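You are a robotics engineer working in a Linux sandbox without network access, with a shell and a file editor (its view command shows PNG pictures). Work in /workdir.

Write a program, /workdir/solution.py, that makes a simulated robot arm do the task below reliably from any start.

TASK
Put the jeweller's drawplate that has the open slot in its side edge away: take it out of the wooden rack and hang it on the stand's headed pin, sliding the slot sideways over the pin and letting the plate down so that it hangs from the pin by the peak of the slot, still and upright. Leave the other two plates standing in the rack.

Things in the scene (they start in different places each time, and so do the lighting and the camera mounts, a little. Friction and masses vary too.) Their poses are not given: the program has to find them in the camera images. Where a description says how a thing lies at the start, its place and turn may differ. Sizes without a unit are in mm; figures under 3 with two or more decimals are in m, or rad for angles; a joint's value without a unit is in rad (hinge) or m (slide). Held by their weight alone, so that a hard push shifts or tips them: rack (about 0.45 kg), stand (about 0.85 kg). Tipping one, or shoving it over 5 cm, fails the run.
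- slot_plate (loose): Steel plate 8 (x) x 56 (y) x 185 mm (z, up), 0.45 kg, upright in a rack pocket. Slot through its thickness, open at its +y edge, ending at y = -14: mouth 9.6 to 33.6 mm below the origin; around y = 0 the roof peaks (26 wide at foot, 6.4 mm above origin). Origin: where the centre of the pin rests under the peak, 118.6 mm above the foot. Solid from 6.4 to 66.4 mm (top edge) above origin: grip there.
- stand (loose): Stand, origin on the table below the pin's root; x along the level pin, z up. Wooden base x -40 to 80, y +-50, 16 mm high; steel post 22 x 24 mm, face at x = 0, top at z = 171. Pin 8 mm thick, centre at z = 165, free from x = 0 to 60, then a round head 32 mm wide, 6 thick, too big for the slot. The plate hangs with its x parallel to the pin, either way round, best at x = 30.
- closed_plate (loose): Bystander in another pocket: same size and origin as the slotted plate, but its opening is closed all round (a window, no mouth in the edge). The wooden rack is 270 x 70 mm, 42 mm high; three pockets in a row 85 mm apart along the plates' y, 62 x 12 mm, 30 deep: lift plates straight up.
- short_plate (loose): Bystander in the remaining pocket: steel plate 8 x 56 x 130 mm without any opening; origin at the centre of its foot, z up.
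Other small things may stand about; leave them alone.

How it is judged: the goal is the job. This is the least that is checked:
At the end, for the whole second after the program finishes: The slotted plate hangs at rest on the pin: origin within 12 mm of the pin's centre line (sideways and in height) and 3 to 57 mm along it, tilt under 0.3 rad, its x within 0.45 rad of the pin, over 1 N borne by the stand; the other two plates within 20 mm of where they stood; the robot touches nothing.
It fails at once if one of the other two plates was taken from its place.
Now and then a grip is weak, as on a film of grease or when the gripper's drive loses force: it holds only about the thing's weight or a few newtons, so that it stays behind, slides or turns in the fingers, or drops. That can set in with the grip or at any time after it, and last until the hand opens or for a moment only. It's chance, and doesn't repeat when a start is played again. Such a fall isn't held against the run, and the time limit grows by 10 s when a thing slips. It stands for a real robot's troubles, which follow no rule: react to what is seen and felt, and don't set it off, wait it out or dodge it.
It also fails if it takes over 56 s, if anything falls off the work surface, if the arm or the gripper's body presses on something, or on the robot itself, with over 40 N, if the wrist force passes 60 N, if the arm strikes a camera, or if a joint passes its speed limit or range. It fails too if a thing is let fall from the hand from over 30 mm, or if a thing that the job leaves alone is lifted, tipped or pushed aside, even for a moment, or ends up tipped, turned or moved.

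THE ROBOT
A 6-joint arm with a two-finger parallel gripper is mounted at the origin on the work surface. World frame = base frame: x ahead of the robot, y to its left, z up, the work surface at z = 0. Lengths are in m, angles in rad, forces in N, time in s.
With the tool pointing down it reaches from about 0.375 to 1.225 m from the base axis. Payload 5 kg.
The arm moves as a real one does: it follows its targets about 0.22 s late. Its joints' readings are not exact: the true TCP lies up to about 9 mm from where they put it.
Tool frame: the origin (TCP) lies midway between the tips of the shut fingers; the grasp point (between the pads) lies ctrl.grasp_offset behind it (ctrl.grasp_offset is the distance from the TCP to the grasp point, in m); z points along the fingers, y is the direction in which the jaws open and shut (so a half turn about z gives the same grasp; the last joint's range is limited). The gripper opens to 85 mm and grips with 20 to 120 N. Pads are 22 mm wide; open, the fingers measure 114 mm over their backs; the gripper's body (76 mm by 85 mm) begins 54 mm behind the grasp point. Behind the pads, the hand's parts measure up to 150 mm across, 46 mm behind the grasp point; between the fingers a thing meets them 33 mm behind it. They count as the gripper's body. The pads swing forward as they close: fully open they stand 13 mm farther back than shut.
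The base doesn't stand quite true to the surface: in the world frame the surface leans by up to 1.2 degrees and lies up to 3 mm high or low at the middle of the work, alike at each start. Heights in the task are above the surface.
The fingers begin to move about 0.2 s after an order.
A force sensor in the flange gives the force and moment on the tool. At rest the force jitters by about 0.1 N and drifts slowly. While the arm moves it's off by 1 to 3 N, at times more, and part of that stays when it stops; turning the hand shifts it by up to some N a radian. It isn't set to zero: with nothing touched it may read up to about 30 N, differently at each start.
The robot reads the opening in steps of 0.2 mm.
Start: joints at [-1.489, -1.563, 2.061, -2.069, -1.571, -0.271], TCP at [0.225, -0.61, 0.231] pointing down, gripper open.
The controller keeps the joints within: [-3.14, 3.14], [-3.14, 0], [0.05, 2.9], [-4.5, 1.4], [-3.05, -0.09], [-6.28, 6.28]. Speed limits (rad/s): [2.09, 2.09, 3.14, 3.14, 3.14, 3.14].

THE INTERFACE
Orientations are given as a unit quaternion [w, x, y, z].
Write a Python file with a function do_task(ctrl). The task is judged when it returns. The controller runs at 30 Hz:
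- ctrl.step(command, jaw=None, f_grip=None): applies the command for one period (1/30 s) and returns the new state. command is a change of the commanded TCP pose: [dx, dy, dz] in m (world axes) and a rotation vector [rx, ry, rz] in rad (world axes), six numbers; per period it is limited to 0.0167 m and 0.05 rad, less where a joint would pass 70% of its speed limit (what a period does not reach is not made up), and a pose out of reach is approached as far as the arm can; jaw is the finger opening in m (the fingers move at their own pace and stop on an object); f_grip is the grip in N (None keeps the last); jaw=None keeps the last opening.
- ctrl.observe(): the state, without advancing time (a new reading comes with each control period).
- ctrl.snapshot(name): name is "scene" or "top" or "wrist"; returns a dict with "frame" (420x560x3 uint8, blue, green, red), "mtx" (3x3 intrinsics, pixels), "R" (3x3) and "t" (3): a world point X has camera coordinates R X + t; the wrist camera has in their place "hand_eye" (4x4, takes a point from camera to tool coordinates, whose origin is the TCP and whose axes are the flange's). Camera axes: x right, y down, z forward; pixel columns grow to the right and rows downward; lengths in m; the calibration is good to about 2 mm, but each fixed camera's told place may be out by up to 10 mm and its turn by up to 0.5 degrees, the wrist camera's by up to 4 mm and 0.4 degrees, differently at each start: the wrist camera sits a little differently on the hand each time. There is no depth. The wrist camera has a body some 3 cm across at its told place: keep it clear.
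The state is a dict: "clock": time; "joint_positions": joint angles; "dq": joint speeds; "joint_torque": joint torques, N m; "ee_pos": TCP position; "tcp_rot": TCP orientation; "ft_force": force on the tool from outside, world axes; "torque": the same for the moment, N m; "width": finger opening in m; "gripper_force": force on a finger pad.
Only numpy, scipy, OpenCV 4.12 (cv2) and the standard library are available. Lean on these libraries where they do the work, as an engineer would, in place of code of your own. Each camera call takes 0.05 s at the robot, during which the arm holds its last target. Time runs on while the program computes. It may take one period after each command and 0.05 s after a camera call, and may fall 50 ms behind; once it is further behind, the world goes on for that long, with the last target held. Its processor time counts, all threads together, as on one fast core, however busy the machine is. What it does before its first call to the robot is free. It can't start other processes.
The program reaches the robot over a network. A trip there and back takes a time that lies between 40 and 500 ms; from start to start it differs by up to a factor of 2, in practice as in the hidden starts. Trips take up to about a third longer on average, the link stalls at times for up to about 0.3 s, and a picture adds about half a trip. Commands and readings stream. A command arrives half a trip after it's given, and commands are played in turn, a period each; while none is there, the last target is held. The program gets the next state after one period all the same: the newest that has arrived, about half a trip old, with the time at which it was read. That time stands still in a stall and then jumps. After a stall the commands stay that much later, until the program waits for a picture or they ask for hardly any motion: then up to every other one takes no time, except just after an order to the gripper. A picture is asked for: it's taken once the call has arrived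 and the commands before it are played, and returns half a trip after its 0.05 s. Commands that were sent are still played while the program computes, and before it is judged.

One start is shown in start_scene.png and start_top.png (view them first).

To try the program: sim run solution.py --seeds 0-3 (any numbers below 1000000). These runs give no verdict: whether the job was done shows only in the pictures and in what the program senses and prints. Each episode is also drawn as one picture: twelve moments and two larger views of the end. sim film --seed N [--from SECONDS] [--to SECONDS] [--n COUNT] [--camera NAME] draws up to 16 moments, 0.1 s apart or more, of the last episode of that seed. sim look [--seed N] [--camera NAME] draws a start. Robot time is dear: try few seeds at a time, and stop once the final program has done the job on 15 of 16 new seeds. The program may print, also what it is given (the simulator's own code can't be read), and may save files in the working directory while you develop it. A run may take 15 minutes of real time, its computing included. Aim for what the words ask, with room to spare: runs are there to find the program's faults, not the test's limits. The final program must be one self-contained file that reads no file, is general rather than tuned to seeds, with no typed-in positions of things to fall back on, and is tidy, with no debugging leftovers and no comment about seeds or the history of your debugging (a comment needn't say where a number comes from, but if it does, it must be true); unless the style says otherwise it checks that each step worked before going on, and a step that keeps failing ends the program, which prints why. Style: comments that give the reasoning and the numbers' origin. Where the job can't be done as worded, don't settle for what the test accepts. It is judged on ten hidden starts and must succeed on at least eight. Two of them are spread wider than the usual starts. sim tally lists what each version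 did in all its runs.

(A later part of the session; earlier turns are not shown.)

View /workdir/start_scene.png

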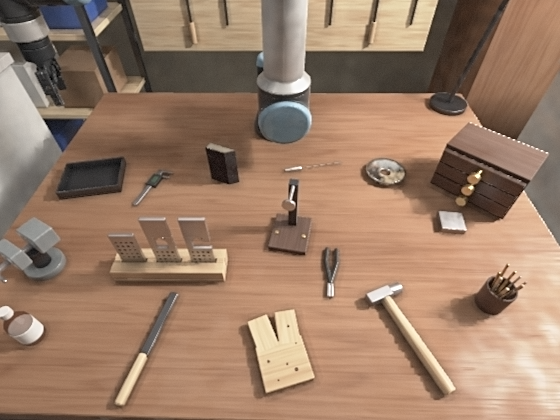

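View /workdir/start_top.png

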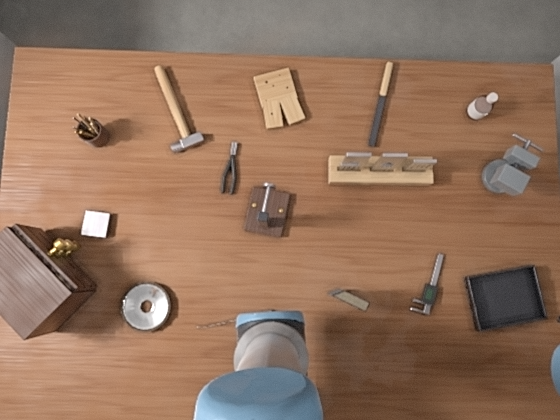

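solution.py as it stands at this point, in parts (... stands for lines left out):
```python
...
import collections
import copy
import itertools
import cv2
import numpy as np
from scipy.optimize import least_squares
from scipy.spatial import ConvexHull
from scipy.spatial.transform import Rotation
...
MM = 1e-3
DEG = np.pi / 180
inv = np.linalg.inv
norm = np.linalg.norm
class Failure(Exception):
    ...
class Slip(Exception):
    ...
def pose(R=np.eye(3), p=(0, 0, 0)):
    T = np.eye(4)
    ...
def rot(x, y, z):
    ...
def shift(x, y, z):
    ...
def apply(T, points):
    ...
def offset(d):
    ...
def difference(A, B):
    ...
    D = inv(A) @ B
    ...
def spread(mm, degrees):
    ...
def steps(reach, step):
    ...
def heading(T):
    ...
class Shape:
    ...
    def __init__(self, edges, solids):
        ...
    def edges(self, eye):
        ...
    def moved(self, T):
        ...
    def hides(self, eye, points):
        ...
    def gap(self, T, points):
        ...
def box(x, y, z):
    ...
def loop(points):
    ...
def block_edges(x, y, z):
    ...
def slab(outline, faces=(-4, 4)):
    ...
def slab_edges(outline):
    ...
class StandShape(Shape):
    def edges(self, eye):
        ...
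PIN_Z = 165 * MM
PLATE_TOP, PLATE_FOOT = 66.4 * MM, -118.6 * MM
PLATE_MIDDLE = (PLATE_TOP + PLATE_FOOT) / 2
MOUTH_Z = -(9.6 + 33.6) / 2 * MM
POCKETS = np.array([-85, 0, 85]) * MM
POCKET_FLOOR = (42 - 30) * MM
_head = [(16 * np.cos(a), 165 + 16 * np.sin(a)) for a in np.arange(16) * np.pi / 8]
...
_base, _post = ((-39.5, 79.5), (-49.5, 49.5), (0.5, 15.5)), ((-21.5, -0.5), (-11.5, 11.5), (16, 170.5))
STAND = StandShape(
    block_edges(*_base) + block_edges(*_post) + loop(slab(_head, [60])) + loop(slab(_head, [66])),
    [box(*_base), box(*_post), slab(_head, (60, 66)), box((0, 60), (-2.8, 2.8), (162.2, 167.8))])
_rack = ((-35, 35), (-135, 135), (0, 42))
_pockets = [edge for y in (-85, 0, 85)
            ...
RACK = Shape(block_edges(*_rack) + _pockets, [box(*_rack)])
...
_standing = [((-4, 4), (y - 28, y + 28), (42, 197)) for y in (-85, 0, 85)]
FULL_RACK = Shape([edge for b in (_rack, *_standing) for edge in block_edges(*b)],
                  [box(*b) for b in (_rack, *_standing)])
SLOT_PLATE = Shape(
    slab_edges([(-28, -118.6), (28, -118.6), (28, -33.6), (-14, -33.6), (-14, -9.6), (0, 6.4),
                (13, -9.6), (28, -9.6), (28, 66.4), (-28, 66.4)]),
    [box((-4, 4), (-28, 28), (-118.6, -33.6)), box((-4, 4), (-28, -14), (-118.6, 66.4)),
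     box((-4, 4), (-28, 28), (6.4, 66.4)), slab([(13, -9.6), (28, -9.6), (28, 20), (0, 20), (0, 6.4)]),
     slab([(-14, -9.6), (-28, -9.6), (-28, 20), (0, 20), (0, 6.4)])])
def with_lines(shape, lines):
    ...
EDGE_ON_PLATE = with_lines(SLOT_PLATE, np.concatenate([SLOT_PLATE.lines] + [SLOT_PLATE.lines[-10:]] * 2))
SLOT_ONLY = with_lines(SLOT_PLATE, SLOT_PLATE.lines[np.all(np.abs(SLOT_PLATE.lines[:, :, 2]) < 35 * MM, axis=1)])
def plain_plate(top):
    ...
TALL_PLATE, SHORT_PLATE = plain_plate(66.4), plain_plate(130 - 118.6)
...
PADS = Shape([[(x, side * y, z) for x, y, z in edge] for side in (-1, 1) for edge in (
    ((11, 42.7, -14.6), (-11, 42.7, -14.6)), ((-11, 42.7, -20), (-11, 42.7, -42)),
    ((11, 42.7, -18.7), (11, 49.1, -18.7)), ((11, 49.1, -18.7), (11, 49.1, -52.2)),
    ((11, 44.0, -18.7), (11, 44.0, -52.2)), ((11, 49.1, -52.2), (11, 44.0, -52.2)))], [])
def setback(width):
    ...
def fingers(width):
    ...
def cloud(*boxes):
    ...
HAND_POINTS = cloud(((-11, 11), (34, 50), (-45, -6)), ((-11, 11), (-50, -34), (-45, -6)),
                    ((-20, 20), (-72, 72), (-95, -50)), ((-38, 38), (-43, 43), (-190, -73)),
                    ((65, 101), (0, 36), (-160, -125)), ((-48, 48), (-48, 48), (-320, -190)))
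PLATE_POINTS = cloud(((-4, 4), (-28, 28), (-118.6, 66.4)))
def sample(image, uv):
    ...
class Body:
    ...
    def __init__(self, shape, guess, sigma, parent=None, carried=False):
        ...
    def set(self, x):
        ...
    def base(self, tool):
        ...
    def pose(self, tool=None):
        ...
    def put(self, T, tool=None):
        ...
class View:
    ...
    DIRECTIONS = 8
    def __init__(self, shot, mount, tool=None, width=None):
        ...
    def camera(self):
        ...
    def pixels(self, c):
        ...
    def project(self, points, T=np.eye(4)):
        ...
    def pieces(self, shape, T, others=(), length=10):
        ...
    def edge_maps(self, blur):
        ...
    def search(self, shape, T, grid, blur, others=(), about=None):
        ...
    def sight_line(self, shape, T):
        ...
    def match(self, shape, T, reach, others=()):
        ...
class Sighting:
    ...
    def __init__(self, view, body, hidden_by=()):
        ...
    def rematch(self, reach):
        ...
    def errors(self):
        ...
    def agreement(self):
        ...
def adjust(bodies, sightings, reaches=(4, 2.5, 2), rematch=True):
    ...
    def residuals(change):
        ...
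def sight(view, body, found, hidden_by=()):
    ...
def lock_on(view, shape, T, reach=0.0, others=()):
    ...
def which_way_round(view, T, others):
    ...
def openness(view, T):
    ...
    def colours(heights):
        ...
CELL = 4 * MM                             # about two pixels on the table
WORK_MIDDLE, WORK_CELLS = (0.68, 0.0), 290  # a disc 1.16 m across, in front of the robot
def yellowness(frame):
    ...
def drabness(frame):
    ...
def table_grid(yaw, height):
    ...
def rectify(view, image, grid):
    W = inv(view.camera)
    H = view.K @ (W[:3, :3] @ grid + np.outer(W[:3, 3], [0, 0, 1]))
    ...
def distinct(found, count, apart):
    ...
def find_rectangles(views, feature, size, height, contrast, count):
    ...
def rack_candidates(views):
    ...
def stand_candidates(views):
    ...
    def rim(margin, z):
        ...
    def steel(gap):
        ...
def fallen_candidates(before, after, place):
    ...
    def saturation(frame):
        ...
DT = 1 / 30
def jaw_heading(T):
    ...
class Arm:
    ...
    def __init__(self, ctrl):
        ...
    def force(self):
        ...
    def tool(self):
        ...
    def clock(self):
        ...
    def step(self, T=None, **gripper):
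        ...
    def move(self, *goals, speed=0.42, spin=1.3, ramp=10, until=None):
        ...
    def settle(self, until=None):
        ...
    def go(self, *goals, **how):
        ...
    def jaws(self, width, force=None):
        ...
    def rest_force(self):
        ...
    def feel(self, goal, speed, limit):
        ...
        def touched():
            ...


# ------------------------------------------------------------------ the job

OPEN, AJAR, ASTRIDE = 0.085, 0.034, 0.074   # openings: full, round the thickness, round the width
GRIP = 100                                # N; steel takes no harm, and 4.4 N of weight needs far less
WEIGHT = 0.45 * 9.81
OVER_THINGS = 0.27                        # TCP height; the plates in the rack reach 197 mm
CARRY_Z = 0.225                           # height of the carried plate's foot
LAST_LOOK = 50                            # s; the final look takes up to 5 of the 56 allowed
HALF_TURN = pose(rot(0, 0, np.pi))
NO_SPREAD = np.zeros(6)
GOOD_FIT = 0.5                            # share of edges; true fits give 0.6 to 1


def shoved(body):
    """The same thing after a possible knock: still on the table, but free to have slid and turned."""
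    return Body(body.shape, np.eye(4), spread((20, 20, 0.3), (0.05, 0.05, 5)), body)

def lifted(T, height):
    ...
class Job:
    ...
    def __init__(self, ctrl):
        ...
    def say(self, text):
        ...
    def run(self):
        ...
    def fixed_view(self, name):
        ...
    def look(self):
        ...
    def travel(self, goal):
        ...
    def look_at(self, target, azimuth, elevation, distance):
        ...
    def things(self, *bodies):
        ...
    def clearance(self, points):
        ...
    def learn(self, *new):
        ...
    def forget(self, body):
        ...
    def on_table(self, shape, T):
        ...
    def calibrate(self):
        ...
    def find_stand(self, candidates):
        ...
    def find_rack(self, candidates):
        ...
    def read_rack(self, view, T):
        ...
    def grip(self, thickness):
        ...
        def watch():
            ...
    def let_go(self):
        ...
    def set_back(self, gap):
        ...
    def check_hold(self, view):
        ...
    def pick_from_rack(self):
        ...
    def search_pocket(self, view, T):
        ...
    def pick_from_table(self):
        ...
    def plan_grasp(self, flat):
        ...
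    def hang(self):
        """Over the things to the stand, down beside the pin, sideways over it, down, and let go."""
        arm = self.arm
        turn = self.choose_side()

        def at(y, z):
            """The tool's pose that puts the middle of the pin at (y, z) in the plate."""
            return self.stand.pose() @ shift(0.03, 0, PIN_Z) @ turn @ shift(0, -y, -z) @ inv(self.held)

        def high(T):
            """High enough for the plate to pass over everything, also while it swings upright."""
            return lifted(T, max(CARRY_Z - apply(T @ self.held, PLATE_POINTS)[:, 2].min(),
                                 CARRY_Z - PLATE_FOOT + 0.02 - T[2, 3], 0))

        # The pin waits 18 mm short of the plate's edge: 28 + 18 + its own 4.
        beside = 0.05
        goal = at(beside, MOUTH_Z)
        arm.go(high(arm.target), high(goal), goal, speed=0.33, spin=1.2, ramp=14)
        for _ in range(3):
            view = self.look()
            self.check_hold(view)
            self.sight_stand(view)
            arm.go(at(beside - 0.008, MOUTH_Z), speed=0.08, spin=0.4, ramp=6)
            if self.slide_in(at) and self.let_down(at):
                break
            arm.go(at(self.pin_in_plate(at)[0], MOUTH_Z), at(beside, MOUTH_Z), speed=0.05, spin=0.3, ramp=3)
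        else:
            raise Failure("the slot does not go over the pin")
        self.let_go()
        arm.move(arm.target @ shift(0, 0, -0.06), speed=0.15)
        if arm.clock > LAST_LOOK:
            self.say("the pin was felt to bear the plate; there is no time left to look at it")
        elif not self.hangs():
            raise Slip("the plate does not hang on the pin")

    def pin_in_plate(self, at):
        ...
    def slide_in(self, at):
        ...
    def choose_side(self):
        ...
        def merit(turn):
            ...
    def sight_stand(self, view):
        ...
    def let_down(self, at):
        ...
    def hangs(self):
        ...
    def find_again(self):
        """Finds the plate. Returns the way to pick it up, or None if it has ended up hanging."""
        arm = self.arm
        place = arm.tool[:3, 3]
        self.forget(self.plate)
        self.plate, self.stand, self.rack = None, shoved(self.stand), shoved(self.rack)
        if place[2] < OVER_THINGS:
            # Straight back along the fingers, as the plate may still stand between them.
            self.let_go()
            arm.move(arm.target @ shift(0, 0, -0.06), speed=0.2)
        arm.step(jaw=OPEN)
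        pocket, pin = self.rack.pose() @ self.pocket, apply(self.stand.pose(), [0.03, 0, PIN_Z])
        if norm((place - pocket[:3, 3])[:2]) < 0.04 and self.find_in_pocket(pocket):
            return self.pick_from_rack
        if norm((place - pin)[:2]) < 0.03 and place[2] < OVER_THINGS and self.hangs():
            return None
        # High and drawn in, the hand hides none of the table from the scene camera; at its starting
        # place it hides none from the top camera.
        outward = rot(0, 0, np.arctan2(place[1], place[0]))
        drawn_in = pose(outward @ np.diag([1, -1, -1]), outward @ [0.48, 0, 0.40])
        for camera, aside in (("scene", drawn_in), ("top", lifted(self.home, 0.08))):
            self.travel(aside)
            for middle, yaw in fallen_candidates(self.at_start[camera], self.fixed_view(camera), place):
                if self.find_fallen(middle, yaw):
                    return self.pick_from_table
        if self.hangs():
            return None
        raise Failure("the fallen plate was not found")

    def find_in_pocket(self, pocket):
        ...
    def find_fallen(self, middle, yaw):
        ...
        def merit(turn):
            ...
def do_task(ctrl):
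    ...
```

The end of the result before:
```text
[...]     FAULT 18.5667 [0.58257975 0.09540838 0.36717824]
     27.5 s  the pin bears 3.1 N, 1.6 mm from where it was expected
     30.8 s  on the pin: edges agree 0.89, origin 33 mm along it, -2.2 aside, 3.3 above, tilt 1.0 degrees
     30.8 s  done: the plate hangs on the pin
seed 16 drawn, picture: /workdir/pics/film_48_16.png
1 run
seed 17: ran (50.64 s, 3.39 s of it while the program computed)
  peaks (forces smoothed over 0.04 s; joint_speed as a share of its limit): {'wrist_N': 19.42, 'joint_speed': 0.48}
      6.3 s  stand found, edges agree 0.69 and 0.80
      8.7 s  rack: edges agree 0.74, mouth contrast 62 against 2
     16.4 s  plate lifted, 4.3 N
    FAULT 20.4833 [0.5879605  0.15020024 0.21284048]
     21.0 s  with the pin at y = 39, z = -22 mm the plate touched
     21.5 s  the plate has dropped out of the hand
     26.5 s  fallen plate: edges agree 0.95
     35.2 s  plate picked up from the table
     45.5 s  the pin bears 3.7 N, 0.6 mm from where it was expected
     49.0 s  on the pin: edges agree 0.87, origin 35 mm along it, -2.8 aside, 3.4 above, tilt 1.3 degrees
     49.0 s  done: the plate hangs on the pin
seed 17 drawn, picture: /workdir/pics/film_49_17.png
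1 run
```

```bash
cd /workdir; (cat solution.py; cat <<'E'


_hang = Job.hang
def _shifted(self):
    self.held = self.held @ shift(0, 0, 0.04) @ pose(rot(5 * DEG, 0, 0)) @ shift(0, 0, -0.04 + 0.012); _hang(self)
Job.hang = _shifted
E
) > devs.py; sim run devs.py --seeds 18; awk 'length>120{print FILENAME": "FNR}' solution.py; wc -l solution.py; sed -n '/^# -* fitting shapes/,/^# -* first look/p' solution.py | head -60; sed -n '/def pick_from_rack/,/def plan_grasp/p' solution.py
```

View /workdir/pics/film_47_11.png

```text
seed 18: ran (30.82 s, 2.47 s of it while the program computed)
  peaks (forces smoothed over 0.04 s; joint_speed as a share of its limit): {'wrist_N': 6.94, 'joint_speed': 0.43}
  printed:
      5.2 s  stand found, edges agree 0.83 and 0.80
      7.5 s  rack: edges agree 0.78, mouth contrast 47 against 8
     15.5 s  plate lifted, 4.5 N
     26.0 s  the pin bears 3.3 N, 1.5 mm from where it was expected
     29.1 s  on the pin: edges agree 0.75, origin 34 mm along it, -2.9 aside, 3.2 above, tilt 1.2 degrees
     29.1 s  done: the plate hangs on the pin
seed 18 drawn, picture: /workdir/pics/film_50_18.png
1 run
solution.py: 1028
1331 solution.py
# ------------------------------------------------------------------ fitting shapes to pictures

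def sample(image, uv):
    flat = uv.reshape(-1, uv.shape[-2], 2).astype(np.float32)
    values = cv2.remap(image, flat, None, cv2.INTER_LINEAR, borderMode=cv2.BORDER_REPLICATE)
    return values.reshape(uv.shape[:-1] + image.shape[2:])


class Body:
    """Something whose pose is being estimated: a first guess in its parent's frame, plus a correction.

    The correction x is counted in standard deviations; a zero deviation fixes that coordinate.
    A body without a parent stands in the world, or rides on the tool if `carried`.
    """

    def __init__(self, shape, guess, sigma, parent=None, carried=False):
        self.shape, self.guess, self.sigma = shape, guess, sigma
        self.parent, self.carried = parent, carried
        self.set(np.zeros(6))

    def set(self, x):
        self.x, self.local = x, self.guess @ offset(x * self.sigma)

    def base(self, tool):
        return self.parent.pose() if self.parent else tool if self.carried else np.eye(4)

    def pose(self, tool=None):
        return self.base(tool) @ self.local

    def put(self, T, tool=None):
        d = difference(self.base(tool) @ self.guess, T)
        self.set(np.divide(d, self.sigma, out=np.zeros(6), where=self.sigma > 0))


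class View:
    """A picture, its camera (a Body), and the tool's pose and opening when it was taken."""
    DIRECTIONS = 8

    def __init__(self, shot, mount, tool=None, width=None):
        self.frame, self.K = shot["frame"], np.asarray(shot["mtx"], float)
        self.mount, self.tool = mount, tool
        self.blockers = [] if width is None else [(fingers(width), tool)]
        # Steel mirrors the table and often differs from it only in colour: count colour double.
        self.lab = cv2.cvtColor(self.frame, cv2.COLOR_BGR2LAB).astype(np.float32) * np.float32([1, 2, 2])
        self.maps = {}

    @property
    def camera(self):
        return self.mount.pose(self.tool)

    def pixels(self, c):
        return c[..., :2] / c[..., 2:] * self.K.diagonal()[:2] + self.K[:2, 2]

    def project(self, points, T=np.eye(4)):
        return self.pixels(apply(inv(self.camera) @ T, points))

    def pieces(self, shape, T, others=(), length=10):
        """Cuts the visible edges into pieces some `length` pixels long.

        Returns their middles in the shape's frame, and their directions and lengths in the picture.
    def pick_from_rack(self):
        """From above, pads on the faces, camera on the mouth's side so that it will see the pin."""
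        arm = self.arm
        # 24 mm of plate behind the grasp point, of the 33 mm there is room for.
        grasp = pose([[0, 1, 0], [1, 0, 0], [0, 0, -1]], (0, 0, PLATE_TOP - 24 * MM - self.ctrl.grasp_offset))
        for rise in (0.06, 0.075, 0.05):
            self.travel(self.plate.pose() @ shift(0, 0, rise) @ grasp)
            view = self.look()
            rack = sight(view, self.rack, lock_on(view, RACK, self.rack.pose())[0],
                         self.things(self.plate, *self.bystanders))
            T, _ = self.search_pocket(view, rack.seen @ self.plate.local)
            plate = sight(view, self.plate, T, self.things())
            if min(rack.quality, plate.quality) > GOOD_FIT:
                break
        else:
            raise Failure("the slotted plate cannot be made out from above")
        arm.step(jaw=AJAR)
        self.learn(rack, plate)
        plate = self.plate.pose()
        arm.move(plate @ shift(0, 0, 0.045) @ grasp, speed=0.1, ramp=4)
        if arm.feel(plate @ grasp, 0.08, 8) is not None:
            raise Slip("the fingers struck something on the way down")
        empty, bottom = arm.rest_force(), arm.target
        self.grip(8 * MM)
        # Halfway out of the pocket, a plate that slips only sinks back into it.
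        out = pose(p=self.rack.pose()[:3, 2] * 15 * MM)
        arm.go(out @ bottom, speed=0.08)
        load = (empty - arm.rest_force())[2]
        moved = self.check_hold(self.look())
        if load < WEIGHT / 2 or moved > 4 * MM or arm.state["gripper_force"] < GRIP / 2:
            self.set_back(15 * MM - moved)
            raise Slip("the grip does not hold: it bears %.1f N, the plate slid %.0f mm" % (load, moved / MM))
        arm.move(out @ out @ arm.target, speed=0.1, ramp=6)
        self.say("plate lifted, %.1f N" % load)

    def search_pocket(self, view, T):
        """The play in the pocket lets the plate lean about its foot by up to 7 degrees."""
        foot = shift(0, 0, PLATE_FOOT)
        plate = EDGE_ON_PLATE.moved(inv(foot))
        near = steps(3 * MM, 0.75 * MM)
        T, score = view.search(plate, T @ foot, [near, near, [0], [0], steps(7 * DEG, 0.5 * DEG), [0]], 1, self.things())
        return T @ inv(foot), score

    def pick_from_table(self):
        """By the top end, the hand slanting so that it has room both here and at the stand."""
        arm = self.arm
        flat = abs(self.plate.pose()[2, 0]) > abs(self.plate.pose()[2, 1])
        arm.step(jaw=ASTRIDE if flat else AJAR)
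        for _ in range(2):
            grasp = self.plan_grasp(flat)
            self.travel(lifted(self.plate.pose() @ grasp, 0.06))
            view, others = self.look(), self.things()
            if flat:
                T = which_way_round(view, lock_on(view, SLOT_PLATE, self.plate.pose(), others=others)[0], others)
            else:
                # Seen edge-on, little but its sideways place can be corrected.
                near = steps(4 * MM, MM)
                T, _ = view.search(EDGE_ON_PLATE, self.plate.pose(), [steps(6 * MM, 0.5 * MM), near, near, [0],
                                                                      steps(2 * DEG, 0.5 * DEG), [0]], 1, others)
            seen = sight(view, self.plate, T, others)
            if seen.quality > GOOD_FIT and norm(difference(self.plate.pose(), seen.seen)[3:]) < 0.5:
                break
            if seen.quality > GOOD_FIT:
                self.forget(self.plate)
                self.plate = Body(SLOT_PLATE, seen.seen, spread(10, 5))
        else:
            raise Slip("the fallen plate does not lie as it seemed to")
        self.learn(seen)
        goal = self.plate.pose() @ grasp
        arm.move(lifted(goal, 0.012 if flat else 0.04), speed=0.1, ramp=5)
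        if arm.feel(goal, 0.015 if flat else 0.05, 4) is not None:
            if not flat or (arm.target - goal)[2, 3] > 3 * MM:
                raise Slip("the fingers struck something on the way down")
            arm.go(lifted(arm.target, 4 * MM), speed=0.05, ramp=3)
        self.grip(56 * MM if flat else 8 * MM)
        arm.go(lifted(arm.target, 0.02), speed=0.08)
        # Its weight bends a grip at the fingertips by some 6 degrees, or 5 mm at the slot.
        moved = self.check_hold(self.look())
        if moved > 15 * MM or arm.state["gripper_force"] < GRIP / 2:
            self.set_back(20 * MM - 3 * moved)
            raise Slip("the grip does not hold")
        # Up on the side that is clearest of the pin and the rack.
        carried = np.concatenate([HAND_POINTS, apply(self.held, PLATE_POINTS)])
        ways = [[shift(x, y, 0.03) @ arm.target, shift(x, y, 0.22) @ arm.target]
                for x, y in [(0, 0), *(0.06 * rot(0, 0, a)[:2, 0] for a in np.arange(8) * np.pi / 4)]]
        arm.move(*max(ways, key=lambda way: min(15 * MM, *(
            self.clearance(apply(lifted(way[0], h), carried)) for h in np.arange(0, 0.2, 0.03)))), speed=0.25)
        self.say("plate picked up from the table")

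    def plan_grasp(self, flat):
```

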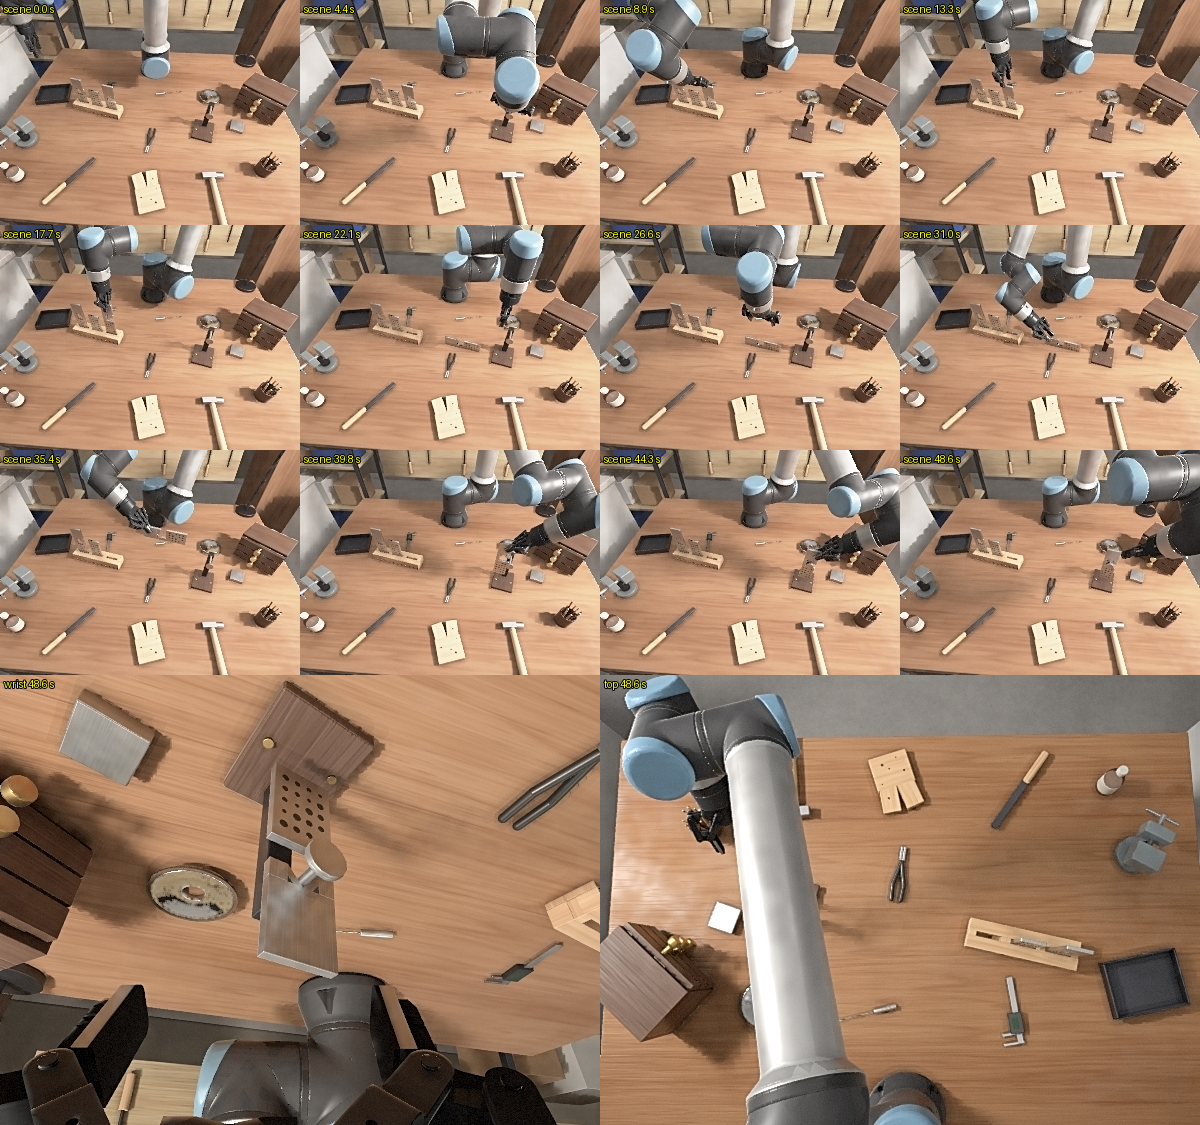

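```bash
cd /workdir; python3 - <<'E'
s=open('src/e_task.py').read()
def rep(a,b):
    global s
    assert a in s,a
    s=s.replace(a,b)
rep("CARRY_Z = 0.225                           # height of the carried plate's foot","CARRY_Z = 0.24                            # the carried plate's foot: those 197 mm, and room for rounded corners")
rep("# TCP height; the plates in the rack reach 197 mm","# TCP height; a hung plate reaches 231 mm, those in the rack 197")
rep("# share of edges; true fits give 0.6 to 1","# share of edges; true fits mostly give 0.6 to 1")
rep('''        arm.move(arm.target @ shift(0, 0, -0.06), speed=0.15)
''','''        arm.move(arm.target @ shift(0, 0, -0.075), speed=0.15)
''')
rep('''        if norm((place - pocket[:3, 3])[:2]) < 0.04 and self.find_in_pocket(pocket):''','''        from_pocket = norm((place - pocket[:3, 3])[:2])
        if from_pocket < 0.04 and self.find_in_pocket(pocket):''')
rep('''                    return self.pick_from_table
        if self.hangs():''','''                    return self.pick_from_table
            # The hand runs on a little before a drop is noticed.
            if camera == "scene" and 0.04 <= from_pocket < 0.2 and self.find_in_pocket(pocket):
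                return self.pick_from_rack
        if self.hangs():''')
rep('''        T, score = view.search(plate, T @ foot, [near, near, [0], [0], steps(7 * DEG, 0.5 * DEG), [0]], 1, self.things())
        return T @ inv(foot), score''','''        grid = [near, near, [0], [0], steps(7 * DEG, 0.5 * DEG), [0]]
        return view.search(plate, T @ foot, grid, 1, self.things())[0] @ inv(foot)''')
s=s.replace("T, _ = self.search_pocket(","T = self.search_pocket(")
rep('''            self.set_back(20 * MM - 3 * moved)''','''            # The drooping foot is about three times as far from the fingers as the slot is.
            self.set_back(20 * MM - 3 * moved)''')
open('src/e_task.py','w').write(s)
E
cat src/*.py > solution.py; sim run solution.py --seeds 1000-1003 | grep -v printed; sim run solution.py --seeds 1004-1007 | grep -v printed
```

```text
seed 1000: ran (32.32 s, 3.28 s of it while the program computed)
  peaks (forces smoothed over 0.04 s; joint_speed as a share of its limit): {'wrist_N': 6.02, 'joint_speed': 0.38}
      6.0 s  stand found, edges agree 0.74 and 0.84
      8.3 s  rack: edges agree 0.73, mouth contrast 69 against 2
     16.6 s  plate lifted, 4.4 N
     27.3 s  the pin bears 3.2 N, 0.5 mm from where it was expected
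     30.7 s  on the pin: edges agree 0.82, origin 33 mm along it, -2.8 aside, 3.4 above, tilt 1.6 degrees
     30.7 s  done: the plate hangs on the pin
seed 1001: ran (32.76 s, 3.44 s of it while the program computed)
  peaks (forces smoothed over 0.04 s; joint_speed as a share of its limit): {'wrist_N': 9.44, 'joint_speed': 0.48}
      7.0 s  stand found, edges agree 0.83 and 0.70
      9.9 s  rack: edges agree 0.74, mouth contrast 34 against 4
     18.5 s  plate lifted, 5.0 N
     27.7 s  the pin bears 4.0 N, 4.6 mm from where it was expected
     31.2 s  on the pin: edges agree 0.94, origin 32 mm along it, 1.8 aside, 2.2 above, tilt 0.8 degrees
     31.2 s  done: the plate hangs on the pin
seed 1002: ran (33.62 s, 3.35 s of it while the program computed)
  peaks (forces smoothed over 0.04 s; joint_speed as a share of its limit): {'wrist_N': 14.78, 'joint_speed': 0.38}
      5.7 s  stand found, edges agree 0.73 and 0.71
      8.3 s  rack: edges agree 0.71, mouth contrast 49 against 5
     16.6 s  plate lifted, 5.8 N
     27.5 s  the pin bears 3.9 N, 0.5 mm from where it was expected
     32.0 s  on the pin: edges agree 0.87, origin 32 mm along it, 1.3 aside, 1.6 above, tilt 1.4 degrees
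     32.0 s  done: the plate hangs on the pin
seed 1003: ran (33.75 s, 3.59 s of it while the program computed)
  peaks (forces smoothed over 0.04 s; joint_speed as a share of its limit): {'wrist_N': 5.52, 'joint_speed': 0.47}
      6.7 s  stand found, edges agree 0.74 and 0.75
      9.9 s  rack: edges agree 0.75, mouth contrast 43 against 6
     18.4 s  plate lifted, 4.6 N
     27.7 s  the pin bears 3.1 N, 2.6 mm from where it was expected
     32.1 s  on the pin: edges agree 0.94, origin 33 mm along it, -2.8 aside, 3.8 above, tilt 1.3 degrees
     32.1 s  done: the plate hangs on the pin
seed 1000 drawn, picture: /workdir/pics/film_54_1000.png
seed 1001 drawn, picture: /workdir/pics/film_54_1001.png
seed 1002 drawn, picture: /workdir/pics/film_54_1002.png
seed 1003 drawn, picture: /workdir/pics/film_54_1003.png
4 run
seed 1004: ran (31.92 s, 2.46 s of it while the program computed)
  peaks (forces smoothed over 0.04 s; joint_speed as a share of its limit): {'wrist_N': 5.93, 'joint_speed': 0.51}
      6.4 s  stand found, edges agree 0.64 and 0.81
      9.0 s  rack: edges agree 0.82, mouth contrast 43 against 4
     16.6 s  plate lifted, 4.9 N
     26.2 s  the pin bears 3.5 N, 1.1 mm from where it was expected
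     30.3 s  on the pin: edges agree 0.90, origin 32 mm along it, -2.2 aside, 3.7 above, tilt 1.5 degrees
     30.3 s  done: the plate hangs on the pin
seed 1005: ran (32.93 s, 2.73 s of it while the program computed)
  peaks (forces smoothed over 0.04 s; joint_speed as a share of its limit): {'wrist_N': 5.64, 'joint_speed': 0.5}
      6.6 s  stand found, edges agree 0.75 and 0.84
      9.2 s  rack: edges agree 0.79, mouth contrast 48 against 3
     17.2 s  plate lifted, 4.7 N
     27.0 s  the pin bears 3.3 N, 2.3 mm from where it was expected
     31.3 s  on the pin: edges agree 0.86, origin 33 mm along it, -3.4 aside, 4.4 above, tilt 1.2 degrees
     31.3 s  done: the plate hangs on the pin
seed 1006: ran (33.07 s, 2.42 s of it while the program computed)
  peaks (forces smoothed over 0.04 s; joint_speed as a share of its limit): {'wrist_N': 6.45, 'joint_speed': 0.44}
      5.8 s  stand found, edges agree 0.80 and 0.80
      8.3 s  rack: edges agree 0.80, mouth contrast 65 against 5
     16.1 s  plate lifted, 5.4 N
     27.1 s  the pin bears 3.3 N, 3.1 mm from where it was expected
     31.6 s  on the pin: edges agree 0.98, origin 30 mm along it, 0.4 aside, 1.0 above, tilt 1.1 degrees
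     31.6 s  done: the plate hangs on the pin
seed 1007: ran (33.86 s, 3.02 s of it while the program computed)
  peaks (forces smoothed over 0.04 s; joint_speed as a share of its limit): {'wrist_N': 6.83, 'joint_speed': 0.41}
      5.8 s  stand found, edges agree 0.84 and 0.76
      8.4 s  rack: edges agree 0.79, mouth contrast 69 against 3
     16.6 s  plate lifted, 5.1 N
     28.0 s  the pin bears 3.4 N, 0.7 mm from where it was expected
     32.3 s  on the pin: edges agree 0.97, origin 35 mm along it, 3.8 aside, 5.6 above, tilt 1.3 degrees
     32.3 s  done: the plate hangs on the pin
seed 1004 drawn, picture: /workdir/pics/film_58_1004.png
seed 1005 drawn, picture: /workdir/pics/film_58_1005.png
seed 1006 drawn, picture: /workdir/pics/film_58_1006.png
seed 1007 drawn, picture: /workdir/pics/film_58_1007.png
4 run
```

```bash
cd /workdir; sim run solution.py --seeds 1008-1011 | grep -v 'printed\|drawn'; sim run solution.py --seeds 1012-1015 | grep -v 'printed\|drawn'; python3 - <<'E'
import cv2,glob,numpy as np
I=[cv2.imread(sorted(glob.glob(f'pics/film_*_{s}.png'))[-1]) for s in range(1000,1016)]
T=[np.hstack([cv2.resize(i[675:,150:450],(240,360)),cv2.resize(np.vstack([i[:225,:300],i[450:675,900:]]),(240,360))]) for i in I]
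cv2.imwrite('m.png',np.vstack([np.hstack(T[k:k+4]) for k in range(0,16,4)]))
E
sim film --seed 1001 --from 27.2 --to 32.7 --n 16 --camera wrist
```

View /workdir/m.png

```text
seed 1008: ran (32.72 s, 2.38 s of it while the program computed)
  peaks (forces smoothed over 0.04 s; joint_speed as a share of its limit): {'wrist_N': 8.47, 'joint_speed': 0.43}
      5.9 s  stand found, edges agree 0.77 and 0.78
      8.1 s  rack: edges agree 0.73, mouth contrast 34 against 8
     15.6 s  plate lifted, 3.6 N
     26.8 s  the pin bears 3.2 N, 1.6 mm from where it was expected
     31.2 s  on the pin: edges agree 0.95, origin 31 mm along it, 1.1 aside, 1.8 above, tilt 1.2 degrees
     31.2 s  done: the plate hangs on the pin
seed 1009: ran (32.35 s, 2.43 s of it while the program computed)
  peaks (forces smoothed over 0.04 s; joint_speed as a share of its limit): {'wrist_N': 6.68, 'joint_speed': 0.5}
      6.6 s  stand found, edges agree 0.68 and 0.71
      9.3 s  rack: edges agree 0.79, mouth contrast 65 against 3
     17.2 s  plate lifted, 5.9 N
     26.6 s  the pin bears 3.1 N, 2.5 mm from where it was expected
     30.8 s  on the pin: edges agree 0.93, origin 34 mm along it, -3.8 aside, 5.2 above, tilt 1.0 degrees
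     30.8 s  done: the plate hangs on the pin
seed 1010: ran (33.14 s, 2.57 s of it while the program computed)
  peaks (forces smoothed over 0.04 s; joint_speed as a share of its limit): {'wrist_N': 7.82, 'joint_speed': 0.47}
      5.7 s  stand found, edges agree 0.69 and 0.81
      8.0 s  rack: edges agree 0.72, mouth contrast 40 against 5
     16.3 s  plate lifted, 5.1 N
     24.5 s  with the pin at y = 2, z = -19 mm the plate slid in the hand
     28.0 s  the pin bears 3.6 N, 1.3 mm from where it was expected
     31.5 s  on the pin: edges agree 0.85, origin 33 mm along it, -2.7 aside, 3.2 above, tilt 1.5 degrees
     31.5 s  done: the plate hangs on the pin
seed 1011: ran (31.69 s, 2.28 s of it while the program computed)
  peaks (forces smoothed over 0.04 s; joint_speed as a share of its limit): {'wrist_N': 6.26, 'joint_speed': 0.5}
      5.5 s  stand found, edges agree 0.84 and 0.90
      8.1 s  rack: edges agree 0.71, mouth contrast 37 against 6
     15.7 s  plate lifted, 5.1 N
     26.7 s  the pin bears 3.2 N, 0.7 mm from where it was expected
     30.1 s  on the pin: edges agree 0.85, origin 35 mm along it, -3.6 aside, 4.9 above, tilt 1.0 degrees
     30.1 s  done: the plate hangs on the pin
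4 run
seed 1012: ran (31.06 s, 2.53 s of it while the program computed)
  peaks (forces smoothed over 0.04 s; joint_speed as a share of its limit): {'wrist_N': 7.11, 'joint_speed': 0.45}
      6.6 s  stand found, edges agree 0.76 and 0.67
      9.1 s  rack: edges agree 0.73, mouth contrast 36 against 5
     16.9 s  plate lifted, 4.4 N
     25.9 s  the pin bears 3.7 N, 1.1 mm from where it was expected
     29.4 s  on the pin: edges agree 0.93, origin 34 mm along it, 3.4 aside, 4.7 above, tilt 0.8 degrees
     29.4 s  done: the plate hangs on the pin
seed 1013: ran (31.68 s, 2.44 s of it while the program computed)
  peaks (forces smoothed over 0.04 s; joint_speed as a share of its limit): {'wrist_N': 6.72, 'joint_speed': 0.5}
      6.3 s  stand found, edges agree 0.76 and 0.86
      8.8 s  rack: edges agree 0.74, mouth contrast 51 against 4
     16.6 s  plate lifted, 5.2 N
     25.7 s  the pin bears 3.4 N, 2.2 mm from where it was expected
     30.0 s  on the pin: edges agree 0.85, origin 33 mm along it, -3.0 aside, 4.4 above, tilt 1.1 degrees
     30.0 s  done: the plate hangs on the pin
seed 1014: ran (33.02 s, 2.42 s of it while the program computed)
  peaks (forces smoothed over 0.04 s; joint_speed as a share of its limit): {'wrist_N': 6.0, 'joint_speed': 0.42}
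      5.4 s  stand found, edges agree 0.83 and 0.82
      8.4 s  rack: edges agree 0.78, mouth contrast 33 against 5
     16.4 s  plate lifted, 5.3 N
     28.0 s  the pin bears 3.2 N, 0.3 mm from where it was expected
     31.4 s  on the pin: edges agree 0.77, origin 34 mm along it, -3.1 aside, 4.1 above, tilt 1.2 degrees
     31.4 s  done: the plate hangs on the pin
seed 1015: ran (32.0 s, 2.41 s of it while the program computed)
  peaks (forces smoothed over 0.04 s; joint_speed as a share of its limit): {'wrist_N': 5.21, 'joint_speed': 0.41}
      5.9 s  stand found, edges agree 0.70 and 0.81
      7.9 s  rack: edges agree 0.78, mouth contrast 38 against 4
     15.8 s  plate lifted, 4.5 N
     26.9 s  the pin bears 3.5 N, 0.3 mm from where it was expected
     30.3 s  on the pin: edges agree 0.83, origin 34 mm along it, -3.5 aside, 4.7 above, tilt 1.6 degrees
     30.3 s  done: the plate hangs on the pin
4 run
picture: /workdir/pics/part_1_1001.png
```

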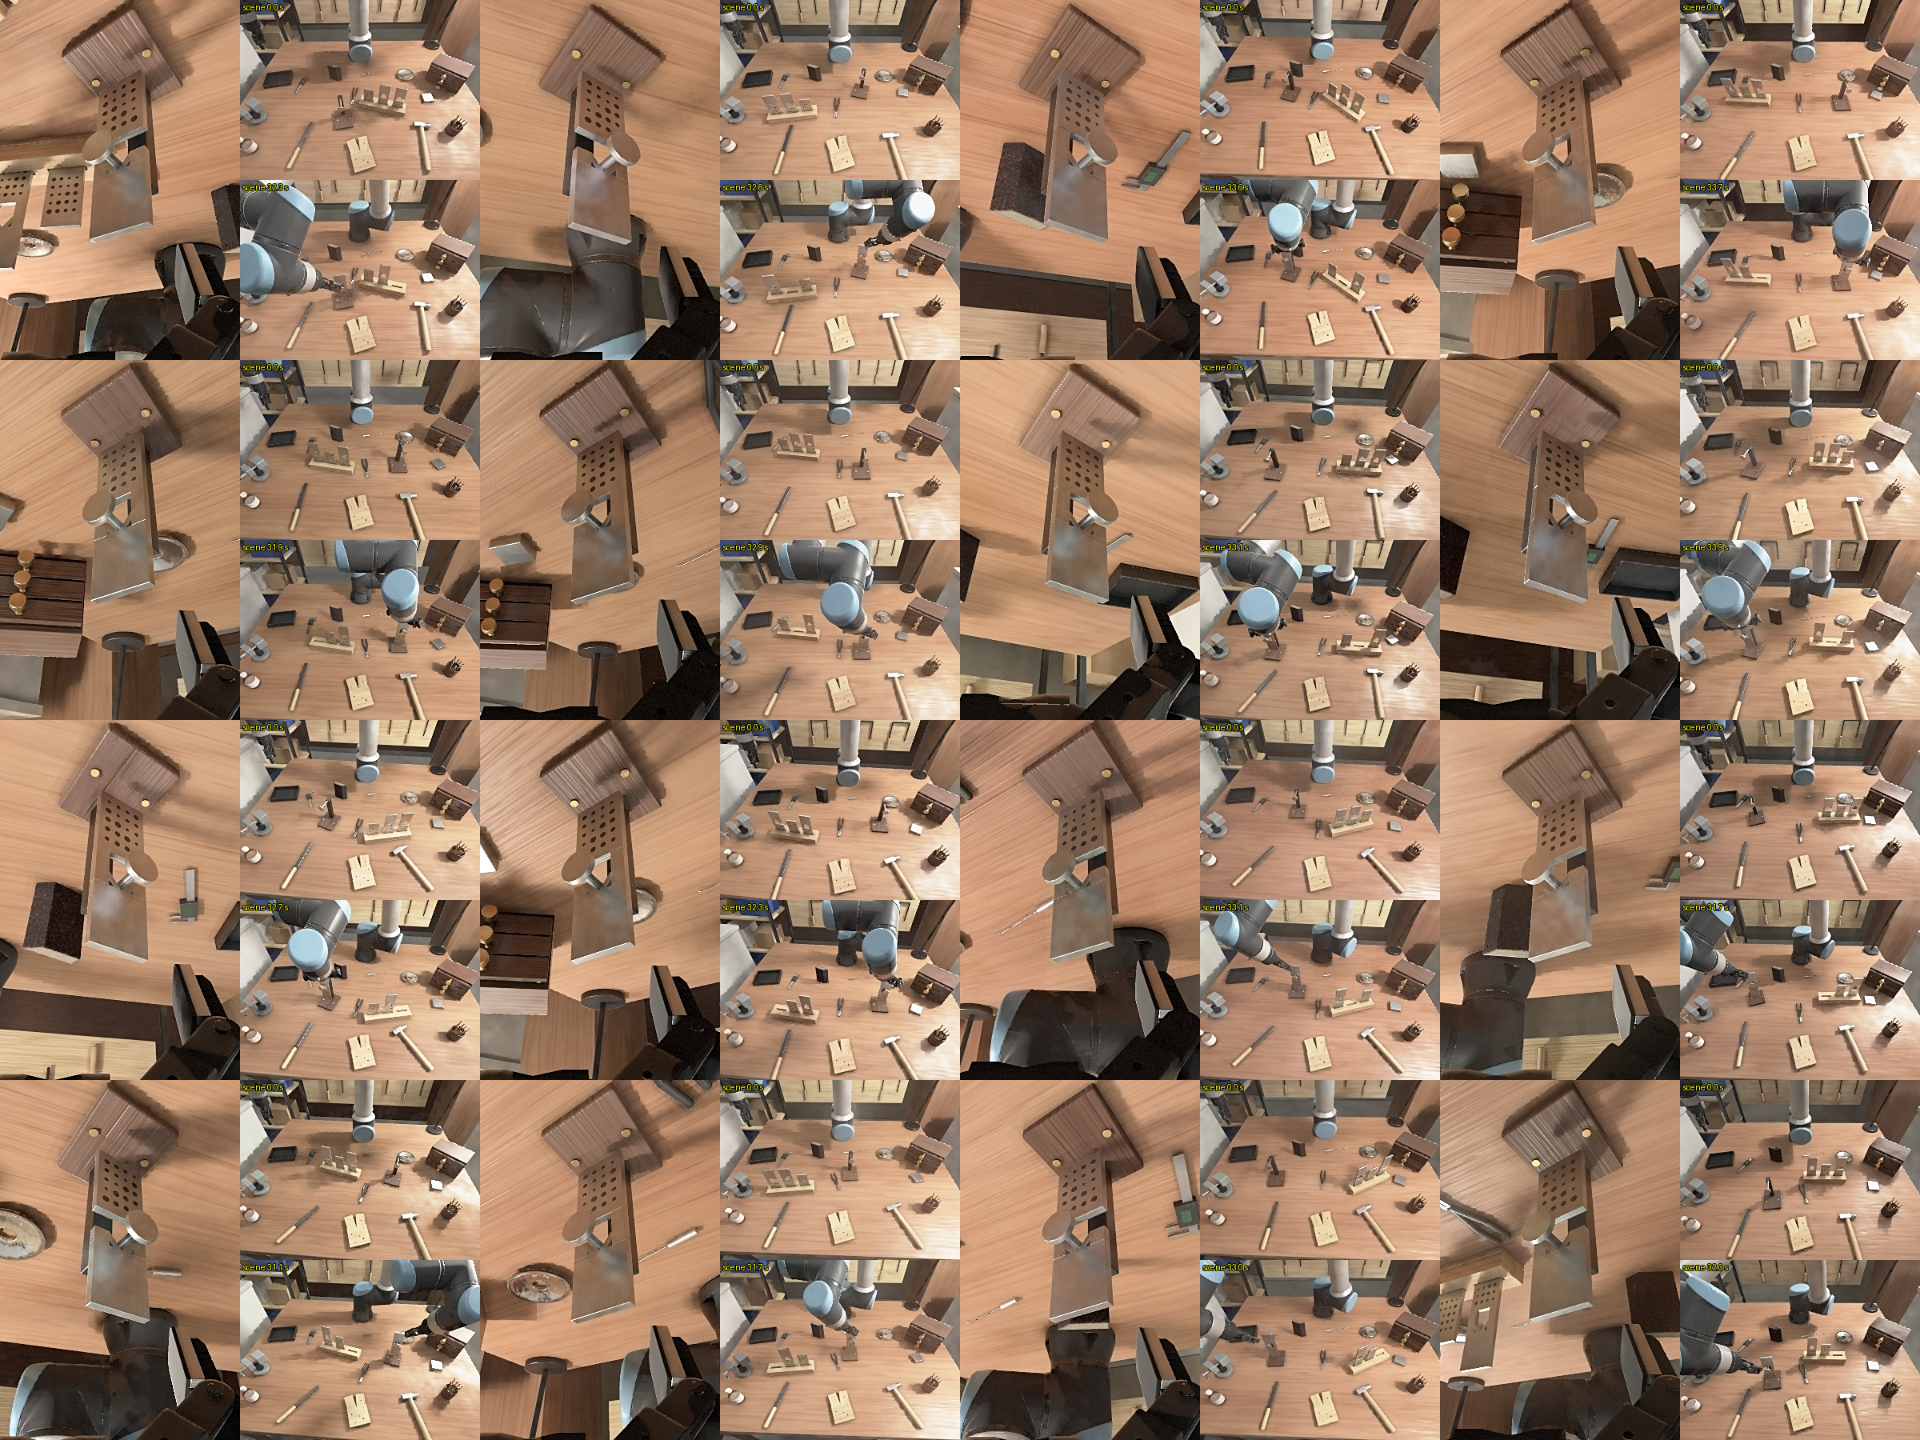

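```bash
cd /workdir; for a in "1001 31.6 32.7" "1002 32.5 33.6" "1010 32.0 33.1"; do set -- $a; sim film --seed $1 --from $2 --to $3 --n 8 --camera wrist; done; python3 - <<'E'
import cv2,glob,os,numpy as np
for s in (1001,1002,1010):
    f=max(glob.glob(f'pics/part_*_{s}.png'),key=os.path.getmtime); im=cv2.imread(f); print(f,im.shape)
E
sim tally | tail -25; grep -n -i 'seed\|debug\|pickle\|open(' solution.py; python3 -m pyflakes solution.py 2>&1 | head -3; cp $(ls -t pics/part_*_1001.png | head -1) m.png
```

View /workdir/m.png

```text
picture: /workdir/pics/part_2_1001.png
picture: /workdir/pics/part_3_1002.png
picture: /workdir/pics/part_4_1010.png
pics/part_2_1001.png (900, 1200, 3)
pics/part_3_1002.png (900, 1200, 3)
pics/part_4_1010.png (900, 1200, 3)
versions 1-6: 36 runs
version 7, devf.py: 1 runs, on seeds 12; peak wrist force 2 N, highest fall 0 mm, largest shift of a thing to be left alone 0 mm
version 8, devf.py: 3 runs, on seeds 10-12; peak wrist force 107 N, highest fall 192 mm, largest shift of a thing to be left alone 51 mm
version 9, devf.py: 2 runs, on seeds 10-11; peak wrist force 17 N, highest fall 178 mm, largest shift of a thing to be left alone 0 mm
version 10, devf.py: 1 runs, on seeds 13; peak wrist force 6 N, highest fall 162 mm, largest shift of a thing to be left alone 54 mm
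version 11, devf.py: 1 runs, on seeds 14; peak wrist force 34 N, highest fall 140 mm, largest shift of a thing to be left alone 9 mm
version 12, devf.py: 1 runs, on seeds 15; peak wrist force 49 N, highest fall 0 mm, largest shift of a thing to be left alone 0 mm
version 13, devf.py: 1 runs, on seeds 11; peak wrist force 41 N, highest fall 99 mm, largest shift of a thing to be left alone 0 mm
version 14, devf.py: 1 runs, on seeds 11; peak wrist force 6 N, highest fall 85 mm, largest shift of a thing to be left alone 0 mm
version 15, devf.py: 1 runs, on seeds 16; peak wrist force 6 N, highest fall 1 mm, largest shift of a thing to be left alone 0 mm
version 16, devf.py: 1 runs, on seeds 17; peak wrist force 19 N, highest fall 39 mm, largest shift of a thing to be left alone 75 mm
version 17, devs.py: 1 runs, on seeds 18; peak wrist force 7 N, highest fall 0 mm, largest shift of a thing to be left alone 0 mm
version 18, solution.py as it stands: 16 runs, on seeds 1000-1015; peak wrist force 15 N, highest fall 0 mm, largest shift of a thing to be left alone 0 mm
```

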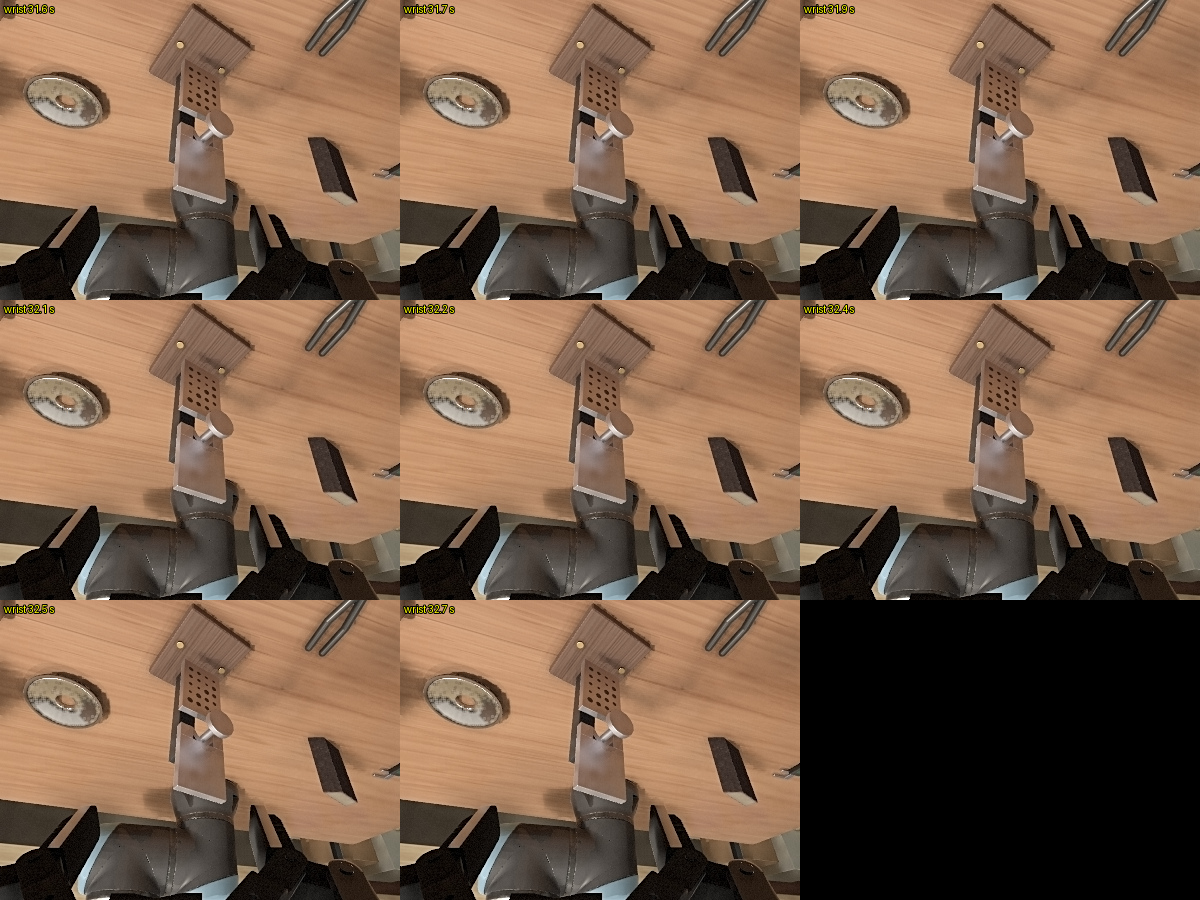

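```bash
cd /workdir; python3 - <<'E'
import cv2,numpy as np
for f in ('pics/part_2_1001.png','pics/part_3_1002.png','pics/part_4_1010.png'):
    im=cv2.imread(f,0).astype(np.float32); T=[im[k//3*300+70:k//3*300+120,k%3*400+170:k%3*400+230].copy() for k in range(8)]
    print(f,max(np.hypot(*cv2.findTransformECC(T[0],t,np.eye(2,3,dtype=np.float32),cv2.MOTION_TRANSLATION)[1][:,2]) for t in T[1:]))
E
sim film --seed 17 --from 19 --to 37 --n 12 --camera scene; cp $(ls -t pics/part_*_17.png | head -1) m.png
```

View /workdir/m.png

```text
pics/part_2_1001.png 0.0043690903
pics/part_3_1002.png 0.018157465
pics/part_4_1010.png 0.009608666
picture: /workdir/pics/part_5_17.png
```

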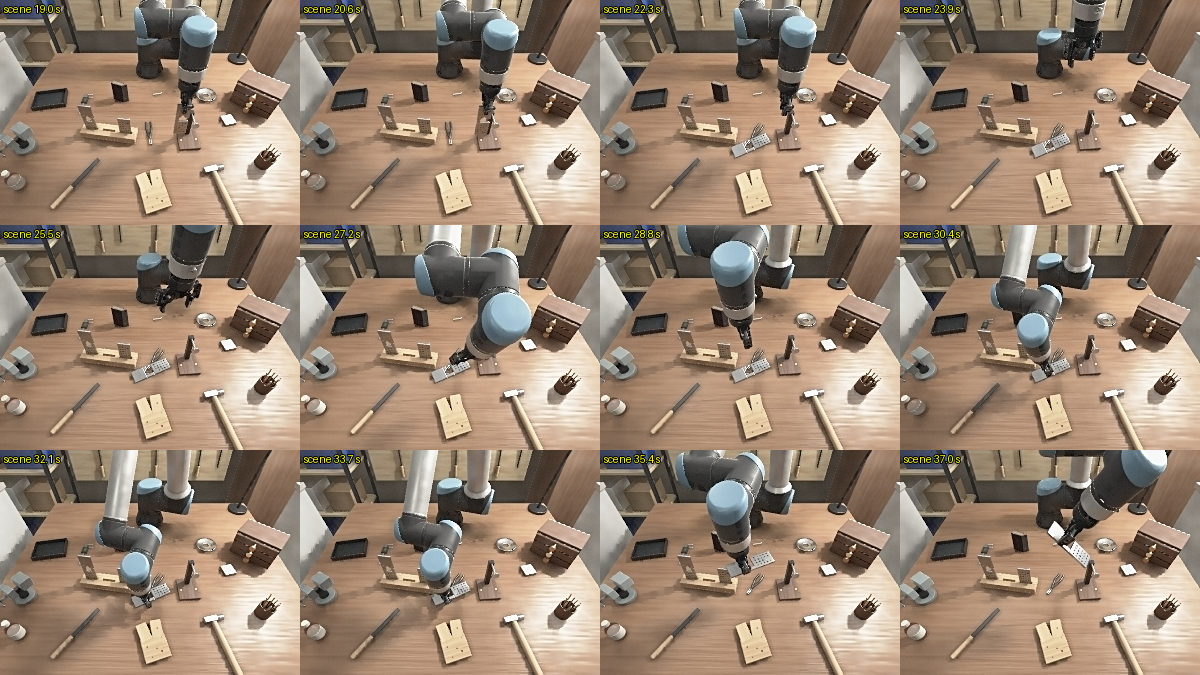

